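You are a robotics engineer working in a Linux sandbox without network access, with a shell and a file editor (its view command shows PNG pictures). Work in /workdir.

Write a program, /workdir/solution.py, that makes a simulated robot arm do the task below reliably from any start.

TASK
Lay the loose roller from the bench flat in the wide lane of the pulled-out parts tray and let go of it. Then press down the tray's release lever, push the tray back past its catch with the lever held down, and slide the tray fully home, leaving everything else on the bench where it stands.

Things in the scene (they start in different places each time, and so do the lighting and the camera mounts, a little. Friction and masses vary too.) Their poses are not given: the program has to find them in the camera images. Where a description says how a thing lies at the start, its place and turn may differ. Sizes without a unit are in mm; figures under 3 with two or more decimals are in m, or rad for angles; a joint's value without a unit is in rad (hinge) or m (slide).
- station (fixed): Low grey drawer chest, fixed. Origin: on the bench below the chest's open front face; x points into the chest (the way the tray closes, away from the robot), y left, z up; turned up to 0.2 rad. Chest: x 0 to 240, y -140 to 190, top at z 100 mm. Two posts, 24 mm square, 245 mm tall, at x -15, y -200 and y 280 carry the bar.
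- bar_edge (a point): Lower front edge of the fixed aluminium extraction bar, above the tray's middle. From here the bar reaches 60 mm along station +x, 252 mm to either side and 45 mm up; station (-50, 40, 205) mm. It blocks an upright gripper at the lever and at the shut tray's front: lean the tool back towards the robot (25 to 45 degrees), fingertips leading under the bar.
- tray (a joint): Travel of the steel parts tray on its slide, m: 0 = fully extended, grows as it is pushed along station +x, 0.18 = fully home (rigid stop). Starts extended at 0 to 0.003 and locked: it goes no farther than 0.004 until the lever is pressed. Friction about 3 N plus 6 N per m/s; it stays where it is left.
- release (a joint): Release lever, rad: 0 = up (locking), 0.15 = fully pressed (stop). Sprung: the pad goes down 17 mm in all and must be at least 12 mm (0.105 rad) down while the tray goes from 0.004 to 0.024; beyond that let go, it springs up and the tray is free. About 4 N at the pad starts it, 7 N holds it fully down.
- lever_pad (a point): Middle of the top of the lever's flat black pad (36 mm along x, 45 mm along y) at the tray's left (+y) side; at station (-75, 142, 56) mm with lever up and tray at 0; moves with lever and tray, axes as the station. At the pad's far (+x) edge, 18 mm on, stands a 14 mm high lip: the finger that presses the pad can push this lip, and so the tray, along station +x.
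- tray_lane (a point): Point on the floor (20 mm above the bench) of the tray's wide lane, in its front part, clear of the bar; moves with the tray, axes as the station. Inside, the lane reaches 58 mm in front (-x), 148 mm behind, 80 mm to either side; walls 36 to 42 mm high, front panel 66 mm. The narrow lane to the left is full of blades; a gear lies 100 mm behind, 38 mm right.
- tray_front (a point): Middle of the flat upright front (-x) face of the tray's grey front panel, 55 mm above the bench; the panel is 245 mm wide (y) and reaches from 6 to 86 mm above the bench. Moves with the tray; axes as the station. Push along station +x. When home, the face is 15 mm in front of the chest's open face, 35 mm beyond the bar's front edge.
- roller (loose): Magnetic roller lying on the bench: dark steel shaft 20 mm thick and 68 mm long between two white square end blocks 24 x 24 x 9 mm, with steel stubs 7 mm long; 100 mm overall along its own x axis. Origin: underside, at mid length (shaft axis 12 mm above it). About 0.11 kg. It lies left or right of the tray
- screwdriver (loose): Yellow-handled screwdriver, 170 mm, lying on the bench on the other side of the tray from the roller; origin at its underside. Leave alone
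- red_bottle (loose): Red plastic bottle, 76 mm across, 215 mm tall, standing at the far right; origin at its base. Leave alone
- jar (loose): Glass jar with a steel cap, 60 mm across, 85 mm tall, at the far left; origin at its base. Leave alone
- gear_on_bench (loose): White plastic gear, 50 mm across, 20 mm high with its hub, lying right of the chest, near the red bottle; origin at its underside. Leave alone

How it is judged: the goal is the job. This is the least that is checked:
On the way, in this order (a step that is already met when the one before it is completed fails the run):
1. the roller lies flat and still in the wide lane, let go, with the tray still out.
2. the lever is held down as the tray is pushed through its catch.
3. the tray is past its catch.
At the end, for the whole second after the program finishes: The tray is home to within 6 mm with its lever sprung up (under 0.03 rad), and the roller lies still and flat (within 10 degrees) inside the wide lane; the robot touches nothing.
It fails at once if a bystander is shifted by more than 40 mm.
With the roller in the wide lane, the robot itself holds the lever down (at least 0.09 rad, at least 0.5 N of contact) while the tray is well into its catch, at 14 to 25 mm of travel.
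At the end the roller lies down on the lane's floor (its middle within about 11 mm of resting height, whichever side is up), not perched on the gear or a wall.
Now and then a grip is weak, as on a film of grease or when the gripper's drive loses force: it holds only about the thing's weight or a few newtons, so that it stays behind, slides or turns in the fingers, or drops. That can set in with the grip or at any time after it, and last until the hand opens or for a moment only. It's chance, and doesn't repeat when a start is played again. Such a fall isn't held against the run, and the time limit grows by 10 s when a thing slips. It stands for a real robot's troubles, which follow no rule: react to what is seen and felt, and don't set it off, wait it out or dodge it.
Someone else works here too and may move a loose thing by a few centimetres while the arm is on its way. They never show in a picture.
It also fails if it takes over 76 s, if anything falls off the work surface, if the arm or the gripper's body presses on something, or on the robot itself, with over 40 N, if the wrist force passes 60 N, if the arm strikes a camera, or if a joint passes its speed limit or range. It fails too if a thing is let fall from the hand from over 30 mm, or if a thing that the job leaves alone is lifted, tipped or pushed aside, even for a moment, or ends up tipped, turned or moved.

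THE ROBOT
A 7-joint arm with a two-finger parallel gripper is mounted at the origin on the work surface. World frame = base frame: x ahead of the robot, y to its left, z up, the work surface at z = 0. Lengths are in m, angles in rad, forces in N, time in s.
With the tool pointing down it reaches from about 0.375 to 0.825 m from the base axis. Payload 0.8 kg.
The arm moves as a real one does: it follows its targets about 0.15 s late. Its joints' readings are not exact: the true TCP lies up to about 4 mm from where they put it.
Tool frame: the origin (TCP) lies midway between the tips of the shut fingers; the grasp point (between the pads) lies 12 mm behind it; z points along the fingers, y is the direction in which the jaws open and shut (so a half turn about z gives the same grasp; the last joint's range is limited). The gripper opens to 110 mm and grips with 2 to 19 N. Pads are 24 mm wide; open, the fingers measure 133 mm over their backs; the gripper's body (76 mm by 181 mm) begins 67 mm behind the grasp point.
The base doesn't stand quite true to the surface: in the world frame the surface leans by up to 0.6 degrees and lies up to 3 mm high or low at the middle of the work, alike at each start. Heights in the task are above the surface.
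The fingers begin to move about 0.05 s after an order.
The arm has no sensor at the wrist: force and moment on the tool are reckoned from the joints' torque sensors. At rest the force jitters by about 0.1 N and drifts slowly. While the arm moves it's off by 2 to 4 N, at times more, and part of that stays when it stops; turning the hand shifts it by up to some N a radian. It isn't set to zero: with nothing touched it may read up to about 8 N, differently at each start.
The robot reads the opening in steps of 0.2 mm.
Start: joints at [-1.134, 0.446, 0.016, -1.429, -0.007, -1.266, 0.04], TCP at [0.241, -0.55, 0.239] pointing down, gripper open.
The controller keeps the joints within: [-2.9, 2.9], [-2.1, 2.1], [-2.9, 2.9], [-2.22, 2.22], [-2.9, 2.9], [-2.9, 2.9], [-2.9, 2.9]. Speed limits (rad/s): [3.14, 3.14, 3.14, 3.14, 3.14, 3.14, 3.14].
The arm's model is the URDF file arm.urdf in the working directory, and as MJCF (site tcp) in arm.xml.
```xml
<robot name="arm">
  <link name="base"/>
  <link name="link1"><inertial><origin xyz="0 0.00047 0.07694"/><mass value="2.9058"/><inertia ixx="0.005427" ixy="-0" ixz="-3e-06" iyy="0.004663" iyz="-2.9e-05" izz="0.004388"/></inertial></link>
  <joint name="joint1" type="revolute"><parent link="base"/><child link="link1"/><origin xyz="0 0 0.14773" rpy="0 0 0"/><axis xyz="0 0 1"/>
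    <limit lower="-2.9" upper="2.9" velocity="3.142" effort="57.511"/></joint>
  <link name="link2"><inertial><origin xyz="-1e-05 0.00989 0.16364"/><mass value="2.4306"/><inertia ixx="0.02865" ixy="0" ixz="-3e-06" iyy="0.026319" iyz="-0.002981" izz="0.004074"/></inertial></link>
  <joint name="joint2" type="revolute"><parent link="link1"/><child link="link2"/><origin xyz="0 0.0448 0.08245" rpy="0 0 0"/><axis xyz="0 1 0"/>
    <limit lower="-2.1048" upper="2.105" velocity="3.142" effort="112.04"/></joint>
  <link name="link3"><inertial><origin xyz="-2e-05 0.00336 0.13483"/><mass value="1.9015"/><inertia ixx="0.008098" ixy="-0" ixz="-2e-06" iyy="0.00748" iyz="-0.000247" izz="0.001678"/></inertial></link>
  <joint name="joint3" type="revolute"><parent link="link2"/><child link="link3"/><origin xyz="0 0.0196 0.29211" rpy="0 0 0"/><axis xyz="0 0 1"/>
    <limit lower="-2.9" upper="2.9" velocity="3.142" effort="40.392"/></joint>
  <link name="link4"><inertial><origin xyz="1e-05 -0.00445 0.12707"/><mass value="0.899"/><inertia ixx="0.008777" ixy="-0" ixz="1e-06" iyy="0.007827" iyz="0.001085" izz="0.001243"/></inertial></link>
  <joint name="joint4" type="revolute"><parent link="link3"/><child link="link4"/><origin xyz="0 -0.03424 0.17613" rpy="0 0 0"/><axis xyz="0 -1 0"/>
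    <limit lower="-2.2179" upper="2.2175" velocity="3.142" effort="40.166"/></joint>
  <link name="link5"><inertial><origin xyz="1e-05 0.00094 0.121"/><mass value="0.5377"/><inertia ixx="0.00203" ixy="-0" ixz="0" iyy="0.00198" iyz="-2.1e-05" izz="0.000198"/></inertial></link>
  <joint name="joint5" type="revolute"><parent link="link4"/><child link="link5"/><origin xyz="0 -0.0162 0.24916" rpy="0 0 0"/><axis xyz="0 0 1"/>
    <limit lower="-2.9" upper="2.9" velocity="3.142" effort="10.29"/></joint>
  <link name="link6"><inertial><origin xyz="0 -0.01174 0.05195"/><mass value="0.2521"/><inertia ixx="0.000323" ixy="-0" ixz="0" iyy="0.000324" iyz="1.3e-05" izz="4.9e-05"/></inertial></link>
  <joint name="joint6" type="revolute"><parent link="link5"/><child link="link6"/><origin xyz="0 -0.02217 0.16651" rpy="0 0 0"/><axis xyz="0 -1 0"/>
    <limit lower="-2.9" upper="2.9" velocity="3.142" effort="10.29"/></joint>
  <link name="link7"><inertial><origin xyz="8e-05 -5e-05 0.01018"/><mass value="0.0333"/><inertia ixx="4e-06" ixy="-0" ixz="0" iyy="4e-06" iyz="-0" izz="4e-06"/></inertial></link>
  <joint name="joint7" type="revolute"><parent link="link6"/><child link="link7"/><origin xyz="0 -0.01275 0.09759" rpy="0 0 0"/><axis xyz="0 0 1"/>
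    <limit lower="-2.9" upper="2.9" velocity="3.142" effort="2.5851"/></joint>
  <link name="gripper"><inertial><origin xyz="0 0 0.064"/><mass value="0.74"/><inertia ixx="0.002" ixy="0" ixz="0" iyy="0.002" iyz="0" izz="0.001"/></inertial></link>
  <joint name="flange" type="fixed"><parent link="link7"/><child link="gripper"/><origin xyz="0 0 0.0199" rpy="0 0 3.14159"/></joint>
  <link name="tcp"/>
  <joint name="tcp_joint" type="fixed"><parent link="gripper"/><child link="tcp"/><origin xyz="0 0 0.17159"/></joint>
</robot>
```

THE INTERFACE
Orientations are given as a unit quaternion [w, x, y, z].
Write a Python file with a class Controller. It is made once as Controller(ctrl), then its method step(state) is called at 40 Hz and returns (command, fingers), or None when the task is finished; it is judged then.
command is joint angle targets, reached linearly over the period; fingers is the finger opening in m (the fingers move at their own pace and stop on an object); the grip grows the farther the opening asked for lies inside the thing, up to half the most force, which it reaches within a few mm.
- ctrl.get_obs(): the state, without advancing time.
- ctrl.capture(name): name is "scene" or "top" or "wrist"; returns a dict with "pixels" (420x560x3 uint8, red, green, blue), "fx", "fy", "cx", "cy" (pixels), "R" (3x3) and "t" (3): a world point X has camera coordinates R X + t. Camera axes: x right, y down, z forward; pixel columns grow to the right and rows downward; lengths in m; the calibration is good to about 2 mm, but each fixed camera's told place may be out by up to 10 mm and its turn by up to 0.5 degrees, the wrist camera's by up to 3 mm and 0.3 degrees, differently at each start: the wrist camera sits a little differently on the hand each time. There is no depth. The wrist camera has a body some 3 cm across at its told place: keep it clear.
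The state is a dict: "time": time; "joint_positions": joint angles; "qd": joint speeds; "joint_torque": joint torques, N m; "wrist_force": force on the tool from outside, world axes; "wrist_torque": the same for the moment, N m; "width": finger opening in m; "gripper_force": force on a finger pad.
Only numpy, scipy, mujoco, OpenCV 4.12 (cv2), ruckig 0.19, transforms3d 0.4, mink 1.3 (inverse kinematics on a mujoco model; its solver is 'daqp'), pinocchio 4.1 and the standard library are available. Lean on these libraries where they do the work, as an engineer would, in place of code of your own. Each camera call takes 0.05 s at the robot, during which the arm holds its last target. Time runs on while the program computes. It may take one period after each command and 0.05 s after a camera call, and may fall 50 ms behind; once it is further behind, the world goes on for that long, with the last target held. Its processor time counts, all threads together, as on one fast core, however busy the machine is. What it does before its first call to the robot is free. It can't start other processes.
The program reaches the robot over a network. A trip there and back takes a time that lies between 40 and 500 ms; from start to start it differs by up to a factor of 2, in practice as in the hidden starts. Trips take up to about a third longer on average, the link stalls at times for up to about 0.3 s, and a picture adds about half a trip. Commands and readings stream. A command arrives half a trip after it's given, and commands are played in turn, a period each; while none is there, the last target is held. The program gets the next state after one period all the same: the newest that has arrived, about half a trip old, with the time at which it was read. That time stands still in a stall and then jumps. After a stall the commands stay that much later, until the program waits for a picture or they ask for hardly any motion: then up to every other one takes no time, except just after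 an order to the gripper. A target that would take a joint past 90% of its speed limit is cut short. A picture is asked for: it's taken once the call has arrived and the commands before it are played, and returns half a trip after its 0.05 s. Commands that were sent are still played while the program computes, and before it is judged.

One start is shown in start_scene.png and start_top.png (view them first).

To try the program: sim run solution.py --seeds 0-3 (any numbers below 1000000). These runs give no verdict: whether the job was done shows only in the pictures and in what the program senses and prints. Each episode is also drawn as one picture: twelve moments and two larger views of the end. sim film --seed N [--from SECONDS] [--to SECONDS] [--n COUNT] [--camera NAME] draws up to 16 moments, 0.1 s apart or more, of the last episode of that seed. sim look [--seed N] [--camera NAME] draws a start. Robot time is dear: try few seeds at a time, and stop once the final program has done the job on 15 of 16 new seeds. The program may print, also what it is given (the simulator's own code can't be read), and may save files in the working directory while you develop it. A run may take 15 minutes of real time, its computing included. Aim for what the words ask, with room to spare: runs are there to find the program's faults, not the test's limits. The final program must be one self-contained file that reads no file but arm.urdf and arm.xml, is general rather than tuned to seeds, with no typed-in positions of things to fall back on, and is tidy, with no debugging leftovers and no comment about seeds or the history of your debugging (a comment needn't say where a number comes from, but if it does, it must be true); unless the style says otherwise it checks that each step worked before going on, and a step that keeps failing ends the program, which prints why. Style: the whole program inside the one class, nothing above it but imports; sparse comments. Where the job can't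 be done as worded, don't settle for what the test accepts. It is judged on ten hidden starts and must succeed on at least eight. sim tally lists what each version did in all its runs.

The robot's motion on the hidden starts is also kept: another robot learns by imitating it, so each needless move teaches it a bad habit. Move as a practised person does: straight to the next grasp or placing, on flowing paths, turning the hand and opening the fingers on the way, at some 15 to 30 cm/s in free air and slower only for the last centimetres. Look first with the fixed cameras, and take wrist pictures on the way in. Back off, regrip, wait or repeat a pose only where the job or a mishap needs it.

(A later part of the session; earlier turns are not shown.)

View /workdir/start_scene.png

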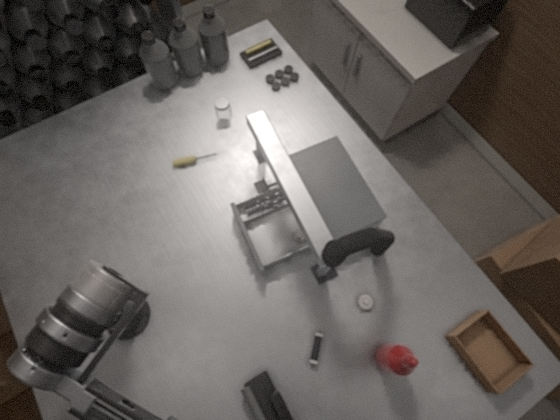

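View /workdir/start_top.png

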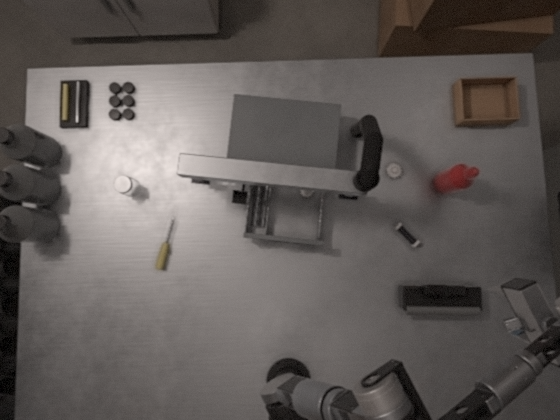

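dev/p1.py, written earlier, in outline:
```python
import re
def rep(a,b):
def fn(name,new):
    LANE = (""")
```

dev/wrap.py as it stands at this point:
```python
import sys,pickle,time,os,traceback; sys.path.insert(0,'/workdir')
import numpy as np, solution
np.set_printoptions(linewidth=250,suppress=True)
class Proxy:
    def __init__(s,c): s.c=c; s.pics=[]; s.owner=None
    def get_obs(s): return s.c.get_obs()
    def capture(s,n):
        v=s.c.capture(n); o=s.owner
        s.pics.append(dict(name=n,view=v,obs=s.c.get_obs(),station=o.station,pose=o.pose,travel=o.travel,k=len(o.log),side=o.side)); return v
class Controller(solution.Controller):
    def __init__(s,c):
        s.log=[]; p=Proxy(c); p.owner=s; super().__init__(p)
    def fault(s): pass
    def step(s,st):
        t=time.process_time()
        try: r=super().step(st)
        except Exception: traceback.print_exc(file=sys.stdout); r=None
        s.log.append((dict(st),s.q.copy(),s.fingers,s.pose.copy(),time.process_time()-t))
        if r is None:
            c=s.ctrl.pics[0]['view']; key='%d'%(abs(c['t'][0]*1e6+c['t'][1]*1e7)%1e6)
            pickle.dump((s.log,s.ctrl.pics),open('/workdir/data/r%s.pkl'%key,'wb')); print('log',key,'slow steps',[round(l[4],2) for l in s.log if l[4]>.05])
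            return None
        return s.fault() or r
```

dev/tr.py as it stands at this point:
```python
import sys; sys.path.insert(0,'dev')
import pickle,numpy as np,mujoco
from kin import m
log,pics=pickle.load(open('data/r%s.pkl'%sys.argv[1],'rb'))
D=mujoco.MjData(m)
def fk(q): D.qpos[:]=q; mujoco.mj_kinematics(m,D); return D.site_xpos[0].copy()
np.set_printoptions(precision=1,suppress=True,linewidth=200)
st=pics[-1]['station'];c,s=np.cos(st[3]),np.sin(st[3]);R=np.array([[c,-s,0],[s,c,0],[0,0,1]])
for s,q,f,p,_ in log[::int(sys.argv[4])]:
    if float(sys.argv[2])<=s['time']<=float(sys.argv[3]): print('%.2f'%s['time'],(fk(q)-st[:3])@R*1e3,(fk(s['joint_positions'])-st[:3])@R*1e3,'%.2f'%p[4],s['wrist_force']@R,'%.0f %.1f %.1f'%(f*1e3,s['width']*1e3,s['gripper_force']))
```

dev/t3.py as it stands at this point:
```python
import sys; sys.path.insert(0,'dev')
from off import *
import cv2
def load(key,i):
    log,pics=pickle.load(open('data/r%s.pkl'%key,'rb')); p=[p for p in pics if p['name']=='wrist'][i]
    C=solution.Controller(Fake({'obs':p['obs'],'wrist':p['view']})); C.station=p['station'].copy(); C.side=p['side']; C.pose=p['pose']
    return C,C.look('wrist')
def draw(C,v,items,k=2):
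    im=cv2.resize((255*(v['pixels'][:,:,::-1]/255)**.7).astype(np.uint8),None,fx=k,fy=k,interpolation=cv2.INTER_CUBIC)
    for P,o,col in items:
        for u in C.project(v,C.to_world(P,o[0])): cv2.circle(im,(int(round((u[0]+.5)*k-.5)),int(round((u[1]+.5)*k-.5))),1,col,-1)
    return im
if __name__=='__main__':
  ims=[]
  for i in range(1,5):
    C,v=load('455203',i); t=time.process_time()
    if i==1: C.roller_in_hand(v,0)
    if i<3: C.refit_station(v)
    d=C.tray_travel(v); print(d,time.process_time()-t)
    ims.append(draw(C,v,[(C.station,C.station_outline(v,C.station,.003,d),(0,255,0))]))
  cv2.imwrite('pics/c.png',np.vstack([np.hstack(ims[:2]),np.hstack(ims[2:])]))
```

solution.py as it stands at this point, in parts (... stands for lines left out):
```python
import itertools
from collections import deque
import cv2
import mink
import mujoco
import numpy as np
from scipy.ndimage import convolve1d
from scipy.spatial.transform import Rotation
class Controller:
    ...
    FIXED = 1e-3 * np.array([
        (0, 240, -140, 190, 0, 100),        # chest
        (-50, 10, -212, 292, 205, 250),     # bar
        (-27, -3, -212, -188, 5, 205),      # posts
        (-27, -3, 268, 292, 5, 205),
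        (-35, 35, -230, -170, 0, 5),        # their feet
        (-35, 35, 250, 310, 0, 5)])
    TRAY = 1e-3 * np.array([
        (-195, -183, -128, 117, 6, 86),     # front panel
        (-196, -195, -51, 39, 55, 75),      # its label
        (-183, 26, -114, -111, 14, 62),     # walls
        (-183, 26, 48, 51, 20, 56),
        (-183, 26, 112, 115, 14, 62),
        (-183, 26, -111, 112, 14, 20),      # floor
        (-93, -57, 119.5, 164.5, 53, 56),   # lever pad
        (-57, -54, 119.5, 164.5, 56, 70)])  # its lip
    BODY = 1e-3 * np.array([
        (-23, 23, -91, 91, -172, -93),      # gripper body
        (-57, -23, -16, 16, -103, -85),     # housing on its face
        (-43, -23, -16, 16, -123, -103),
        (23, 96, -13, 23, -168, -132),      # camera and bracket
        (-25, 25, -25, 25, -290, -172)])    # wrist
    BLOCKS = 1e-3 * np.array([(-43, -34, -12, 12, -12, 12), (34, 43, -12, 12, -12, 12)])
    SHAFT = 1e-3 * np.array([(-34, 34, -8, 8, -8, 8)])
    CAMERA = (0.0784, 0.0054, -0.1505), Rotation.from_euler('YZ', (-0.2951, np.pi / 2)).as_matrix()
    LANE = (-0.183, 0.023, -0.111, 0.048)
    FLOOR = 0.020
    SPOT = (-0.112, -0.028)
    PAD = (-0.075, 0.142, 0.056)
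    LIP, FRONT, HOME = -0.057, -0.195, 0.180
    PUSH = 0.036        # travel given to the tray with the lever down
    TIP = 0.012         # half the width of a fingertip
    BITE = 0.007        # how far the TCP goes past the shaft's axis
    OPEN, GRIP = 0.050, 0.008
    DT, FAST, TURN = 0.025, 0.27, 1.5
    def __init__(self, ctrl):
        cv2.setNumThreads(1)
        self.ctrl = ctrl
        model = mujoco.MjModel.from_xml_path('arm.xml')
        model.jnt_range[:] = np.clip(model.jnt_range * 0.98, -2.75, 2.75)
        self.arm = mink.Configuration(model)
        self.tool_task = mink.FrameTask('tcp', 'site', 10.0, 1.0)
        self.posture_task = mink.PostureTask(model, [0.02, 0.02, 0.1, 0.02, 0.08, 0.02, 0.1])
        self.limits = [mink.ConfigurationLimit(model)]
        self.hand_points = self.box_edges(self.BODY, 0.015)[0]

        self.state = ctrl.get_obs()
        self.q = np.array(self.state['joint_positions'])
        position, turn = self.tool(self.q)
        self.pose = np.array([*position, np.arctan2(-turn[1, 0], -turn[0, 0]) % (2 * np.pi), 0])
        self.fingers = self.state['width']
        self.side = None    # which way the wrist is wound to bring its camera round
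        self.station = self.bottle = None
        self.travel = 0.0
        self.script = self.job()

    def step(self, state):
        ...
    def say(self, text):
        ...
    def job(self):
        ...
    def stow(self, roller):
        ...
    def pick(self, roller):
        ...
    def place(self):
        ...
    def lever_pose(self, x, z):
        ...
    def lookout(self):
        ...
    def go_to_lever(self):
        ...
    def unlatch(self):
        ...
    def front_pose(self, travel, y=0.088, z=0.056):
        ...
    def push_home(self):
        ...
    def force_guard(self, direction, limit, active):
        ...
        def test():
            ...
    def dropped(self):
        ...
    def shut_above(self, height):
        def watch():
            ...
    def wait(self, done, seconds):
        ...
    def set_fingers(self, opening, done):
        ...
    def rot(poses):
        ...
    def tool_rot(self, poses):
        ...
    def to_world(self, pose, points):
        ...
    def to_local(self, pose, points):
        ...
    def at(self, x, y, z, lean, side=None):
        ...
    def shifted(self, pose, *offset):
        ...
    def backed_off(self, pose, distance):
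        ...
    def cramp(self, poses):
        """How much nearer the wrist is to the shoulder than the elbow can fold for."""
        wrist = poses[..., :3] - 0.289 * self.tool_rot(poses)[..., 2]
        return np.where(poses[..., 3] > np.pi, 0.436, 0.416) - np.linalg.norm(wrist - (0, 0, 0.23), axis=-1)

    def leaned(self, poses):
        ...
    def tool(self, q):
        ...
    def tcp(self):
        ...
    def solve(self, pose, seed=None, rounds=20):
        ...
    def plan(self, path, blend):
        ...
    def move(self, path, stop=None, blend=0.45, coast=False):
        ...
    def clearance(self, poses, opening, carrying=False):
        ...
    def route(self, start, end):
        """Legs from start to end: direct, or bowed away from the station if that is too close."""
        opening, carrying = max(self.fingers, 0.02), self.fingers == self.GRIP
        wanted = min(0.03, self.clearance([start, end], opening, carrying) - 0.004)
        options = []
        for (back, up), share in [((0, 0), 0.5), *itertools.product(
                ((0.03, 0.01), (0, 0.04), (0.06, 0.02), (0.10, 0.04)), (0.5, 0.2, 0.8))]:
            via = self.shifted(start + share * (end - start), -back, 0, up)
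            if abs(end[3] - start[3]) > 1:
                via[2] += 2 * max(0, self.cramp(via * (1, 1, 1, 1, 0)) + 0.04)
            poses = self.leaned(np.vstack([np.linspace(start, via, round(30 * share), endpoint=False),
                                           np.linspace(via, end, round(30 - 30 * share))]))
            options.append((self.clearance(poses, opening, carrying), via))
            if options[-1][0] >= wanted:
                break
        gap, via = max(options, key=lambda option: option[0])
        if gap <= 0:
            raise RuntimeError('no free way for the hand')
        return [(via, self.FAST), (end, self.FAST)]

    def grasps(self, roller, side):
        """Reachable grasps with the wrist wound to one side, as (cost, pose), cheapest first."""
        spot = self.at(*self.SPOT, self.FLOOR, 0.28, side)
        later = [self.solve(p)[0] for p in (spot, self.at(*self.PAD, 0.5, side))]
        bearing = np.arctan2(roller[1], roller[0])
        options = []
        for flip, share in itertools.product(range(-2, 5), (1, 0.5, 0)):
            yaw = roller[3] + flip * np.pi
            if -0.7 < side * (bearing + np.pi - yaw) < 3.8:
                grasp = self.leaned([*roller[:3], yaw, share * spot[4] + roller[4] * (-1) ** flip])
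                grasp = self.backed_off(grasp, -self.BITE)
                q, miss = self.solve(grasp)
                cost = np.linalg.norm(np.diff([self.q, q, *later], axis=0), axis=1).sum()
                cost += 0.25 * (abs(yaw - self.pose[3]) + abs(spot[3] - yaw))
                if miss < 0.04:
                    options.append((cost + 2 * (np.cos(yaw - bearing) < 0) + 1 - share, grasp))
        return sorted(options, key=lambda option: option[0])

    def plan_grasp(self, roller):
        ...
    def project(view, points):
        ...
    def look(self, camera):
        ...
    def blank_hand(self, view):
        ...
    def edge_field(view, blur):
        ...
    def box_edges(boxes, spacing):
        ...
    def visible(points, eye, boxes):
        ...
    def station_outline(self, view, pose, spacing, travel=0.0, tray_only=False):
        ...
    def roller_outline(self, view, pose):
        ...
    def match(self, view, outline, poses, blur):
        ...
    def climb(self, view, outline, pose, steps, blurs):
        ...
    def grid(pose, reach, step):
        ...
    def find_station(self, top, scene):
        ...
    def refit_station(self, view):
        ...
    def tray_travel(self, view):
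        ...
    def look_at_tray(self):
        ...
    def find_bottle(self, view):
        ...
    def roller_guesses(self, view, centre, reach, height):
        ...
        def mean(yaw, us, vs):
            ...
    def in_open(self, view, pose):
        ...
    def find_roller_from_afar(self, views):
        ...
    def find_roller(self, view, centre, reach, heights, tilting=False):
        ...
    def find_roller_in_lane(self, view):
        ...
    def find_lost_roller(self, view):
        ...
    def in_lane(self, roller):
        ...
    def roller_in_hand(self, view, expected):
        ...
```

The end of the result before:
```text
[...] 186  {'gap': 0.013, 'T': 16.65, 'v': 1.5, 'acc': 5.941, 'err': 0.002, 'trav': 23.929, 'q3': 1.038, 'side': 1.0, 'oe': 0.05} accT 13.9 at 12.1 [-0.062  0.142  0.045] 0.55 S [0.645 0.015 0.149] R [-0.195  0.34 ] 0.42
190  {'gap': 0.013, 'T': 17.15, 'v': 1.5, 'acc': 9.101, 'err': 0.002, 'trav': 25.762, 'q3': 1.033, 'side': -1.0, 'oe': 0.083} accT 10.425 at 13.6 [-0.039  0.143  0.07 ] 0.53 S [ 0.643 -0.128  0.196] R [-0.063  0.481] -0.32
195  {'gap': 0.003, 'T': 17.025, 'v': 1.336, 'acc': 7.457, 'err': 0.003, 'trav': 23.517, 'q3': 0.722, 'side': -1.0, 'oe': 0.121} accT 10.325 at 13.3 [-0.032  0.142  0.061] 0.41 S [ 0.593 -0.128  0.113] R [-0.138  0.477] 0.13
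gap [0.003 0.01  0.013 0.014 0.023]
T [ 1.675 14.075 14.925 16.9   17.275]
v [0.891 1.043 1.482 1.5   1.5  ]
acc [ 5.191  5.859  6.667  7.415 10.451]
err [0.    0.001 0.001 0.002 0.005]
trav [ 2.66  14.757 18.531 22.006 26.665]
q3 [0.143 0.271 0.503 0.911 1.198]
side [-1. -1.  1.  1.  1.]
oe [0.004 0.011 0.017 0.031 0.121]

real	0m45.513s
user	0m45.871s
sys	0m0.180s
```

```bash
cd /workdir; cat > dev/p6.py <<'E'
import sys; sys.path.insert(0,'dev')
import p1; from p1 import rep,fn
rep("model.jnt_range * 0.98","model.jnt_range * 0.989")
rep("0.436, 0.416","0.429, 0.410")
rep("(0.5, 0.2, 0.8))]","(0.5, 0.2, 0.8, 0, 1))]")
rep("""np.vstack([np.linspace(start, via, round(30 * share), endpoint=False),
                                           np.linspace(via, end, round(30 - 30 * share))]))""","""np.vstack([np.linspace(start, via, 6 + round(20 * share)),
                                           np.linspace(via, end, 26 - round(20 * share))]))""")
rep("""        later = [self.solve(p)[0] for p in (spot, self.at(*self.PAD, 0.5, side))]
""","""        lever = self.at(*self.PAD, 0.5, side)
        later = [self.solve(pose)[0] for pose in (spot, lever)]
""")
rep("abs(spot[3] - yaw))\n","abs(spot[3] - yaw)) - 8 * lever[4]\n")
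open('solution.py','w').write(p1.s)
E
python dev/p6.py; sed -i "s/r\['oe'\]>.04/r['oe']>.06/" dev/mc.py
time python dev/mc.py 200 | cut -c1-290 | tail -40; sim run dev/wrap.py --seeds 0-3
```

```text
34 no room to grasp the roller {'gap': 0.025, 'T': 1.675, 'v': 1.29, 'acc': 5.794, 'err': 0.0, 'trav': 2.65, 'q3': 0.156, 'side': 1.0, 'oe': 0.004} accT 0.175 at 1.6 [-0.045 -0.469  0.102] 0.27 S [ 0.59   0.077 -0.103] R [-0.03 -0.45] 0.8
36  {'gap': 0.009, 'T': 17.025, 'v': 1.489, 'acc': 6.972, 'err': 0.001, 'trav': 22.856, 'q3': 0.568, 'side': -1.0, 'oe': 0.048} accT 10.35 at 13.4 [-0.034  0.142  0.068] 0.49 S [ 0.608 -0.046  0.158] R [-0.074  0.432] -0.41
138  {'gap': 0.01, 'T': 14.925, 'v': 1.5, 'acc': 7.097, 'err': 0.005, 'trav': 19.727, 'q3': 0.918, 'side': 1.0, 'oe': 0.024} accT 12.175 at 10.3 [-0.068  0.142  0.045] 0.55 S [0.647 0.054 0.024] R [-0.172 -0.299] -0.67
158  {'gap': 0.011, 'T': 14.925, 'v': 1.5, 'acc': 6.667, 'err': 0.004, 'trav': 16.944, 'q3': 0.735, 'side': 1.0, 'oe': 0.021} accT 0.175 at 10.3 [-0.068  0.142  0.045] 0.55 S [0.687 0.052 0.038] R [-0.167 -0.355] -0.62
162  {'gap': 0.008, 'T': 15.975, 'v': 1.443, 'acc': 6.445, 'err': 0.001, 'trav': 21.693, 'q3': 0.667, 'side': -1.0, 'oe': 0.04} accT 9.325 at 12.4 [-0.039  0.143  0.07 ] 0.46 S [ 0.597 -0.089  0.058] R [-0.176  0.328] -0.15
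166  {'gap': 0.014, 'T': 16.775, 'v': 1.319, 'acc': 6.723, 'err': 0.002, 'trav': 21.815, 'q3': 0.658, 'side': -1.0, 'oe': 0.063} accT 10.1 at 16.2 [-0.024  0.088  0.049] 0.63 S [ 0.662 -0.106  0.082] R [-0.256  0.43 ] 0.36
184  {'gap': 0.008, 'T': 16.25, 'v': 1.336, 'acc': 6.58, 'err': 0.001, 'trav': 21.473, 'q3': 0.409, 'side': -1.0, 'oe': 0.032} accT 7.425 at 12.7 [-0.042  0.143  0.071] 0.44 S [0.592 0.002 0.152] R [-0.132  0.308] -0.43
190  {'gap': 0.001, 'T': 17.275, 'v': 1.13, 'acc': 6.001, 'err': 0.001, 'trav': 19.241, 'q3': 0.475, 'side': 1.0, 'oe': 0.033} accT 16.95 at 6.8 [-0.122  0.398  0.132] 0.28 S [ 0.643 -0.128  0.196] R [-0.063  0.481] -0.32
195  {'gap': 0.006, 'T': 17.0, 'v': 1.463, 'acc': 8.411, 'err': 0.003, 'trav': 24.117, 'q3': 0.795, 'side': -1.0, 'oe': 0.11} accT 10.325 at 13.5 [-0.052  0.144  0.072] 0.38 S [ 0.593 -0.128  0.113] R [-0.138  0.477] 0.13
gap [0.001 0.01  0.012 0.014 0.025]
T [ 1.675 14.075 14.925 16.928 17.275]
v [0.897 1.049 1.488 1.5   1.5  ]
acc [ 5.191  5.917  6.667  7.504 10.616]
err [0.    0.001 0.001 0.002 0.005]
trav [ 2.65  14.733 18.426 22.127 26.78 ]
q3 [0.156 0.268 0.503 0.91  1.194]
side [-1. -1.  1.  1.  1.]
oe [0.004 0.01  0.017 0.029 0.11 ]
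seed 0: ran (20.28 s, 0.23 s of it while the program computed)
  peaks (forces smoothed over 0.04 s; joint_speed as a share of its limit): {'wrist_N': 42.5, 'joint_speed': 0.36}
  printed:
      0.3 s  afar [0.16 0.02 0.02 0.   0.01]
      4.5 s  roller [0.4448 0.3155 0.0096 0.7877 0.    ] local [-0.2666  0.3278  0.0096] 0.29 [0.28 0.02 0.04 0.04]
      8.8 s  station [ 0.6446 -0.0544  0.0015 -0.1901  0.    ] [3.  4.  1.5 8.  0. ] 0.25 n=432
      8.8 s  in hand 0.19 -0.008 0.00 [0.05 0.05 0.02 0.01 0.01 0.05 0.03 0.09 0.12 0.11 0.19 0.17 0.12 0.1  0.09 0.07 0.09 0.09 0.1  0.09 0.07]
     11.8 s  station [ 0.6461 -0.0539 -0.001  -0.1861  0.    ] [ 1.5  0.5 -2.5  4.   0. ] 0.24 n=298
     11.8 s  roller [ 0.5393 -0.0644  0.0295  0.065   0.03  ] local [-0.103  -0.0301  0.0305] 0.23 [0.22 0.05 0.08 0.09]
     11.8 s  the roller lies in the lane
     13.5 s  lever stop felt True -2.6
     14.6 s  the tray is past its catch
     18.1 s  home stop felt True -5.6
     18.9 s  [[-0.149  0.072  0.034  0.401  0.395  0.283  0.78   0.801  0.663  2.868]
     [-0.007  0.015  0.049  0.063  0.08   0.092  0.129  0.13   0.169  0.179]]
     18.9 s  the tray is at 179 mm
     18.9 s  done
    log 494996 slow steps [0.26]
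seed 1: ran (18.07 s, 0.2 s of it while the program computed)
  peaks (forces smoothed over 0.04 s; joint_speed as a share of its limit): {'wrist_N': 33.97, 'joint_speed': 0.48}
  printed:
      0.3 s  afar [0.18 0.01 0.01 0.02 0.01]
      2.7 s  roller [ 0.5181 -0.2918  0.0088  0.045   0.    ] local [-0.1956 -0.2565  0.0088] 0.32 [0.32 0.05 0.01 0.05]
      6.6 s  station [ 0.6691 -0.0094 -0.0005  0.182   0.    ] [ 4.5 -5.  -0.5  2.   0. ] 0.25 n=416
      6.6 s  in hand 0.14 -0.004 0.15 [ 0.06  0.06  0.07  0.01  0.    0.01 -0.01  0.07  0.09  0.09  0.14  0.14  0.1   0.1   0.08  0.08  0.07  0.08  0.07  0.07  0.07]
      9.6 s  station [ 0.6681 -0.0089 -0.0005  0.178   0.    ] [-1.   0.5  0.  -4.   0. ] 0.24 n=356
      9.6 s  roller [ 0.5641 -0.0579  0.0358  0.1495 -0.03  ] local [-0.111  -0.0299  0.0363] 0.21 [ 0.2   0.02  0.04 -0.01]
      9.6 s  the roller lies in the lane
     11.3 s  lever stop felt True -4.0
     12.4 s  the tray is past its catch
     15.9 s  home stop felt True -2.5
     16.7 s  [[0.489 0.641 0.917 1.182 0.88  0.622 0.733 0.783 1.105 2.968]
     [0.009 0.012 0.044 0.055 0.081 0.1   0.129 0.131 0.169 0.18 ]]
     16.7 s  the tray is at 180 mm
     16.7 s  done
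    log 455203 slow steps [0.22]
seed 2: ran (13.74 s, 0.28 s of it while the program computed)
  peaks (forces smoothed over 0.04 s; joint_speed as a share of its limit): {'wrist_N': 8.07, 'joint_speed': 0.39}; upsets: ['roller was moved 19 mm at 4.0 s']
  printed:
      0.3 s  afar [0.2  0.03 0.04 0.02 0.03]
      4.7 s  roller [0.5662 0.3605 0.0088 0.3586 0.    ] local [-0.1705  0.431   0.0088] 0.35 [0.36 0.02 0.01 0.01]
      9.3 s  station [ 0.6691 -0.0935 -0.001  -0.1638  0.    ] [ 5. -1. -1.  0.  0.] 0.24 n=427
      9.3 s  in hand 0.16 0.000 0.00 [0.04 0.03 0.04 0.05 0.02 0.04 0.04 0.05 0.11 0.11 0.16 0.12 0.08 0.06 0.06 0.05 0.06 0.06 0.05 0.04 0.04]
     12.3 s  station [ 0.6691 -0.092  -0.002  -0.1598  0.    ] [ 0.   1.5 -1.   4.   0. ] 0.21 n=301
     12.3 s  roller [ 0.4769 -0.0601  0.0337 -1.7208 -0.06  ] local [-0.1949  0.001   0.0357] 0.12 [0.09 0.09 0.04 0.11]
    Giving up: no room to grasp the roller
    log 459364 slow steps [0.25]
seed 3: ran (21.83 s, 0.28 s of it while the program computed)
  peaks (forces smoothed over 0.04 s; joint_speed as a share of its limit): {'wrist_N': 36.35, 'joint_speed': 0.3}; upsets: ['roller was moved 25 mm at 3.7 s']
  printed:
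      0.3 s  afar [0.23 0.02 0.01 0.01 0.01]
      4.7 s  roller [ 0.5403  0.4107  0.0048 -0.2345  0.    ] local [-0.0668  0.4563  0.0048] 0.09 [0.08 0.07 0.08 0.08]
      4.7 s  the roller is not where it was
      4.9 s  station [ 0.6225 -0.0422 -0.0045  0.0061  0.    ] [ -2.    0.5  -4.5 -32.    0. ] 0.28 n=90
      4.9 s  roller [ 0.5477 -0.1662  0.032  -1.0472  0.    ] local [-0.0814 -0.1204  0.032 ] 0.00 [0. 0. 0. 0.]
      4.9 s  roller [0.5148 0.41   0.0078 0.2895 0.015 ] local [-0.0924  0.4566  0.0078] 0.44 [0.45 0.09 0.09 0.02 0.2  0.11 0.09 0.01 0.11 0.06 0.12 0.08]
      5.7 s  roller [0.5145 0.4101 0.0086 0.2841 0.    ] local [-0.0926  0.4567  0.0086] 0.45 [0.26 0.12 0.44 0.06]
     10.4 s  station [ 0.625  -0.0367 -0.0035  0.0301  0.    ] [ 0.5  6.  -3.5 -8.   0. ] 0.28 n=363
     10.4 s  in hand 0.17 0.000 0.00 [0.03 0.04 0.04 0.04 0.03 0.06 0.06 0.06 0.14 0.14 0.17 0.16 0.12 0.1  0.08 0.08 0.06 0.06 0.06 0.06 0.04]
     13.4 s  station [ 0.624  -0.0372 -0.001   0.0341  0.    ] [-1.  -0.5  2.5  4.   0. ] 0.27 n=343
     13.4 s  roller [ 0.519  -0.0745  0.0219 -0.2441  0.06  ] local [-0.1062 -0.0337  0.0229] 0.41 [0.34 0.04 0.1  0.07]
     13.4 s  the roller lies in the lane
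     15.1 s  lever stop felt True -4.3
     16.1 s  the tray is past its catch
     19.7 s  home stop felt True -0.1
     20.5 s  [[0.22  0.652 0.457 0.845 1.14  0.749 0.619 0.978 0.681 3.36 ]
     [0.009 0.022 0.049 0.061 0.071 0.097 0.122 0.142 0.169 0.18 ]]
     20.5 s  the tray is at 180 mm
     20.5 s  done
    log 232242 slow steps [0.24, 0.09]
seed 0 drawn, picture: /workdir/pics/film_19_0.png
seed 1 drawn, picture: /workdir/pics/film_19_1.png
seed 2 drawn, picture: /workdir/pics/film_19_2.png
seed 3 drawn, picture: /workdir/pics/film_19_3.png
4 run

real	0m46.168s
user	0m46.433s
sys	0m0.214s
```

```bash
cd /workdir; python dev/tr.py 494996 12.6 19 4; cat > dev/t5.py <<'E'
import sys; sys.path.insert(0,'dev')
from t3 import *
ims=[]
for k,i in [('459364',2),('232242',0),('232242',2),('232242',4),('494996',1),('494996',3)]:
    C,v=load(k,i); ims.append(draw(C,v,[]))
cv2.imwrite('pics/c.png',cv2.resize(np.vstack([np.hstack(ims[:3]),np.hstack(ims[3:])]),None,fx=.6,fy=.6,interpolation=cv2.INTER_AREA))
E
python dev/t5.py
```

View /workdir/pics/c.png

```text
12.60 [-76.1 141.9  59.1] [-75.7 141.   78.3] 0.55 [ 7.7 -5.1 -0.8] 0 0.5 0.0
12.70 [-75.7 142.   54.2] [-73.5 142.4  71.9] 0.55 [ 7.2 -5.7 -0.7] 0 0.5 0.0
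12.80 [-75.4 141.9  49.3] [-73.8 142.4  65.7] 0.55 [ 8.7 -4.3 -1.2] 0 0.5 0.0
12.90 [-75.2 141.9  45.9] [-74.  142.3  60.1] 0.55 [ 5.6 -7.5  3.1] 0 0.5 1.8
13.00 [-75.2 141.9  44.1] [-73.7 142.3  55.3] 0.55 [ 7.  -6.5  4.7] 0 0.5 2.3
13.10 [-75.2 141.9  42.6] [-73.3 142.2  50.9] 0.55 [ 7.5 -5.3  4.6] 0 0.5 2.6
13.20 [-75.2 141.9  41.1] [-72.9 142.2  48. ] 0.55 [ 7.  -6.4  5.9] 0 0.5 2.9
13.30 [-75.2 141.9  39.6] [-72.6 142.2  46.2] 0.55 [ 6.5 -8.4  4.8] 0 0.5 3.0
13.40 [-75.2 141.9  38.2] [-72.4 142.2  44.8] 0.55 [ 4.4 -7.4  6. ] 0 0.5 3.1
13.50 [-75.2 141.9  37.4] [-72.1 142.2  43.6] 0.55 [ 1.9 -6.6 10.7] 0 0.5 5.6
13.60 [-75.1 141.9  38.3] [-71.3 142.2  43.4] 0.55 [ 2.5 -7.7 14. ] 0 0.5 7.1
13.70 [-73.3 142.   41.5] [-70.4 142.2  43.3] 0.55 [ 3.2 -8.3 15.3] 0 0.5 8.2
13.80 [-67.5 142.   42.6] [-70.1 142.2  43.3] 0.55 [ 3.8 -7.9 15.3] 0 0.5 8.3
13.90 [-60.5 142.   42.6] [-70.3 142.2  43.3] 0.55 [ 6.3 -6.6 15.6] 0 0.5 8.0
14.00 [-53.5 142.   42.6] [-70.1 142.2  43.4] 0.55 [ 2.6 -5.9 13.3] 0 0.5 7.0
14.10 [-46.5 142.   42.6] [-66.5 142.4  43.4] 0.55 [ 2.1 -8.4 13.9] 0 0.5 7.1
14.20 [-39.5 142.   42.6] [-60.2 142.4  43.5] 0.55 [ 2.4 -9.1 13.1] 0 0.5 7.2
14.30 [-33.3 142.   42.6] [-53.3 142.4  43.5] 0.55 [ 2.2 -9.1 13.2] 0 0.5 7.2
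14.40 [-31.3 141.9  42.6] [-46.2 142.4  43.6] 0.55 [  4.3 -10.5  13.8] 0 0.5 7.2
14.50 [-31.2 141.9  42.6] [-39.3 142.4  43.6] 0.55 [ 3.2 -8.3 13.9] 0 0.5 6.9
14.60 [-31.2 141.9  42.6] [-34.2 142.3  43.7] 0.55 [ 4.3 -9.5 11.1] 0 0.5 6.5
14.70 [-31.2 141.9  44.1] [-32.3 142.3  43.7] 0.55 [ 4.1 -8.5 10.6] 0 0.5 6.7
14.80 [-31.2 142.   50.4] [-32.  142.3  43.7] 0.55 [ 3.7 -8.6 10.7] 0 0.5 6.8
14.90 [-31.7 142.1  59.8] [-32.1 142.2  43.7] 0.55 [ 4.5 -7.3 10. ] 0 0.5 6.2
15.00 [-38.7 143.1  66.6] [-32.3 142.1  44.3] 0.54 [ 8.  -5.1  3.7] 0 0.5 3.2
15.10 [-56.4 145.5  68.6] [-33.  142.1  48.7] 0.51 [ 7.5 -4.8  5.1] 0 0.5 2.8
15.20 [-78.1 148.3  68.7] [-34.6 142.1  56.8] 0.48 [11.9 -6.5  5.6] 0 0.5 2.1
15.30 [-100.   151.2   68.8] [-42.9 143.2  63.3] 0.45 [ 8.6 -7.8 -0.8] 0 0.5 0.0
15.40 [-121.8  154.1   68.9] [-62.5 146.3  63.3] 0.41 [ 6.8 -6.2 -2.3] 0 0.5 0.0
15.50 [-142.9  156.    68.7] [-83.8 149.2  63.4] 0.38 [ 7.  -6.9 -1.3] 0 0.5 0.0
15.60 [-161.9  154.4   67. ] [-105.4  152.1   63.7] 0.35 [ 7.2 -6.1 -1. ] 0 0.5 0.0
15.70 [-179.2  150.3   64.1] [-127.   154.7   63.9] 0.31 [ 7.4 -4.4  0.3] 0 0.5 0.0
15.80 [-193.4  143.7   61.2] [-147.2  155.7   64.1] 0.28 [ 6.7 -5.7 -2.8] 0 0.5 0.0
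15.90 [-198.2  130.6   58.1] [-165.6  154.    63.3] 0.27 [ 7.  -5.  -2.3] 0 0.5 0.0
16.00 [-196.7  113.5   55.2] [-181.9  149.5   61. ] 0.27 [ 6.7 -6.  -0.9] 0 0.5 0.0
16.10 [-193.2   99.5   53. ] [-193.   140.    57.5] 0.28 [ 6.8 -5.4 -2.6] 0 0.5 0.0
16.20 [-186.3   93.2   52.2] [-196.5  124.5   55.3] 0.29 [ 7.3 -6.7 -1.7] 0 0.5 0.0
16.30 [-177.6   91.    52. ] [-196.1  109.3   52.8] 0.31 [ 6.8 -7.2 -3.1] 0 0.5 0.0
16.40 [-168.4   89.1   51.8] [-192.2   98.    51.2] 0.33 [ 6.4 -7.1 -3.6] 0 0.5 0.0
16.50 [-156.1   88.1   51.5] [-185.3   92.    50.5] 0.36 [ 8.4 -5.  -3.3] 0 0.5 0.0
16.60 [-140.7   88.1   51.2] [-178.2   89.5   50.1] 0.39 [ 6.9 -4.9 -2. ] 0 0.5 0.0
16.70 [-124.7   88.1   50.9] [-172.2   88.    49.6] 0.43 [-1.  -4.   1.8] 0 0.5 3.2
16.80 [-108.7   88.1   50.5] [-163.8   87.7   48.6] 0.46 [ 4.9 -5.  -1.5] 0 0.5 1.4
16.90 [-92.7  88.1  50.1] [-153.2   87.3   47.7] 0.49 [ 4.1 -4.9  1.3] 0 0.5 2.3
17.00 [-76.6  88.1  49.8] [-138.9   87.3   47.5] 0.53 [ 3.4 -5.6  0.8] 0 0.5 2.1
17.10 [-60.6  88.1  49.5] [-122.9   87.3   47.2] 0.56 [ 3.7 -4.9 -0.8] 0 0.5 2.0
17.20 [-46.3  88.1  49.2] [-106.7   87.3   46.9] 0.59 [ 2.5 -5.1 -0. ] 0 0.5 2.0
17.30 [-38.2  88.   49.1] [-90.5  87.3  46.6] 0.61 [ 2.6 -4.4  1. ] 0 0.5 2.0
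17.40 [-35.2  88.   49.1] [-74.4  87.4  46.3] 0.61 [ 2.2 -6.2  0.7] 0 0.5 1.9
17.50 [-33.  88.  49.] [-59.5  87.5  46.1] 0.62 [ 3.8 -7.4 -0.6] 0 0.5 1.5
17.60 [-30.8  88.   49. ] [-48.6  87.5  46.1] 0.62 [ 2.5 -5.1 -3. ] 0 0.5 1.4
17.70 [-28.6  88.   49. ] [-42.   87.6  46.3] 0.62 [ 2.4 -4.2 -2.2] 0 0.5 1.4
17.80 [-26.4  88.   49. ] [-38.1  87.6  46.4] 0.63 [ 1.7 -3.9 -2.4] 0 0.5 1.6
17.90 [-24.2  88.   48.9] [-34.6  87.5  46.9] 0.63 [ 3.2 -4.7 -4.8] 0 0.5 1.6
18.00 [-22.   88.   48.9] [-31.3  87.4  47.6] 0.63 [ 3.8 -5.7 -1.5] 0 0.5 1.6
18.10 [-20.4  88.   48.9] [-30.2  87.4  47.2] 0.63 [-4.7 -6.6  6.5] 0 0.5 6.4
18.20 [-22.1  88.   49.3] [-29.9  87.5  47. ] 0.63 [-12.8  -7.5  12.4] 0 0.5 10.2
18.30 [-31.5  88.   51.9] [-29.7  87.5  46.8] 0.63 [-20.6  -9.1  20.4] 0 0.5 14.5
18.40 [-45.7  88.1  55.7] [-29.6  87.5  46.7] 0.63 [-25.8 -10.6  24.2] 0 0.5 16.9
18.50 [-59.   88.   59.2] [-29.7  87.5  46.9] 0.63 [-21.3 -10.1  17.2] 0 0.5 14.6
18.60 [-65.   88.   60.8] [-30.8  86.9  49.7] 0.63 [ 5.6 -7.1 -3.3] 0 0.5 0.9
18.70 [-65.4  88.   60.9] [-36.3  85.8  57.3] 0.63 [ 7.  -7.9 -1.3] 0 0.5 0.0
```

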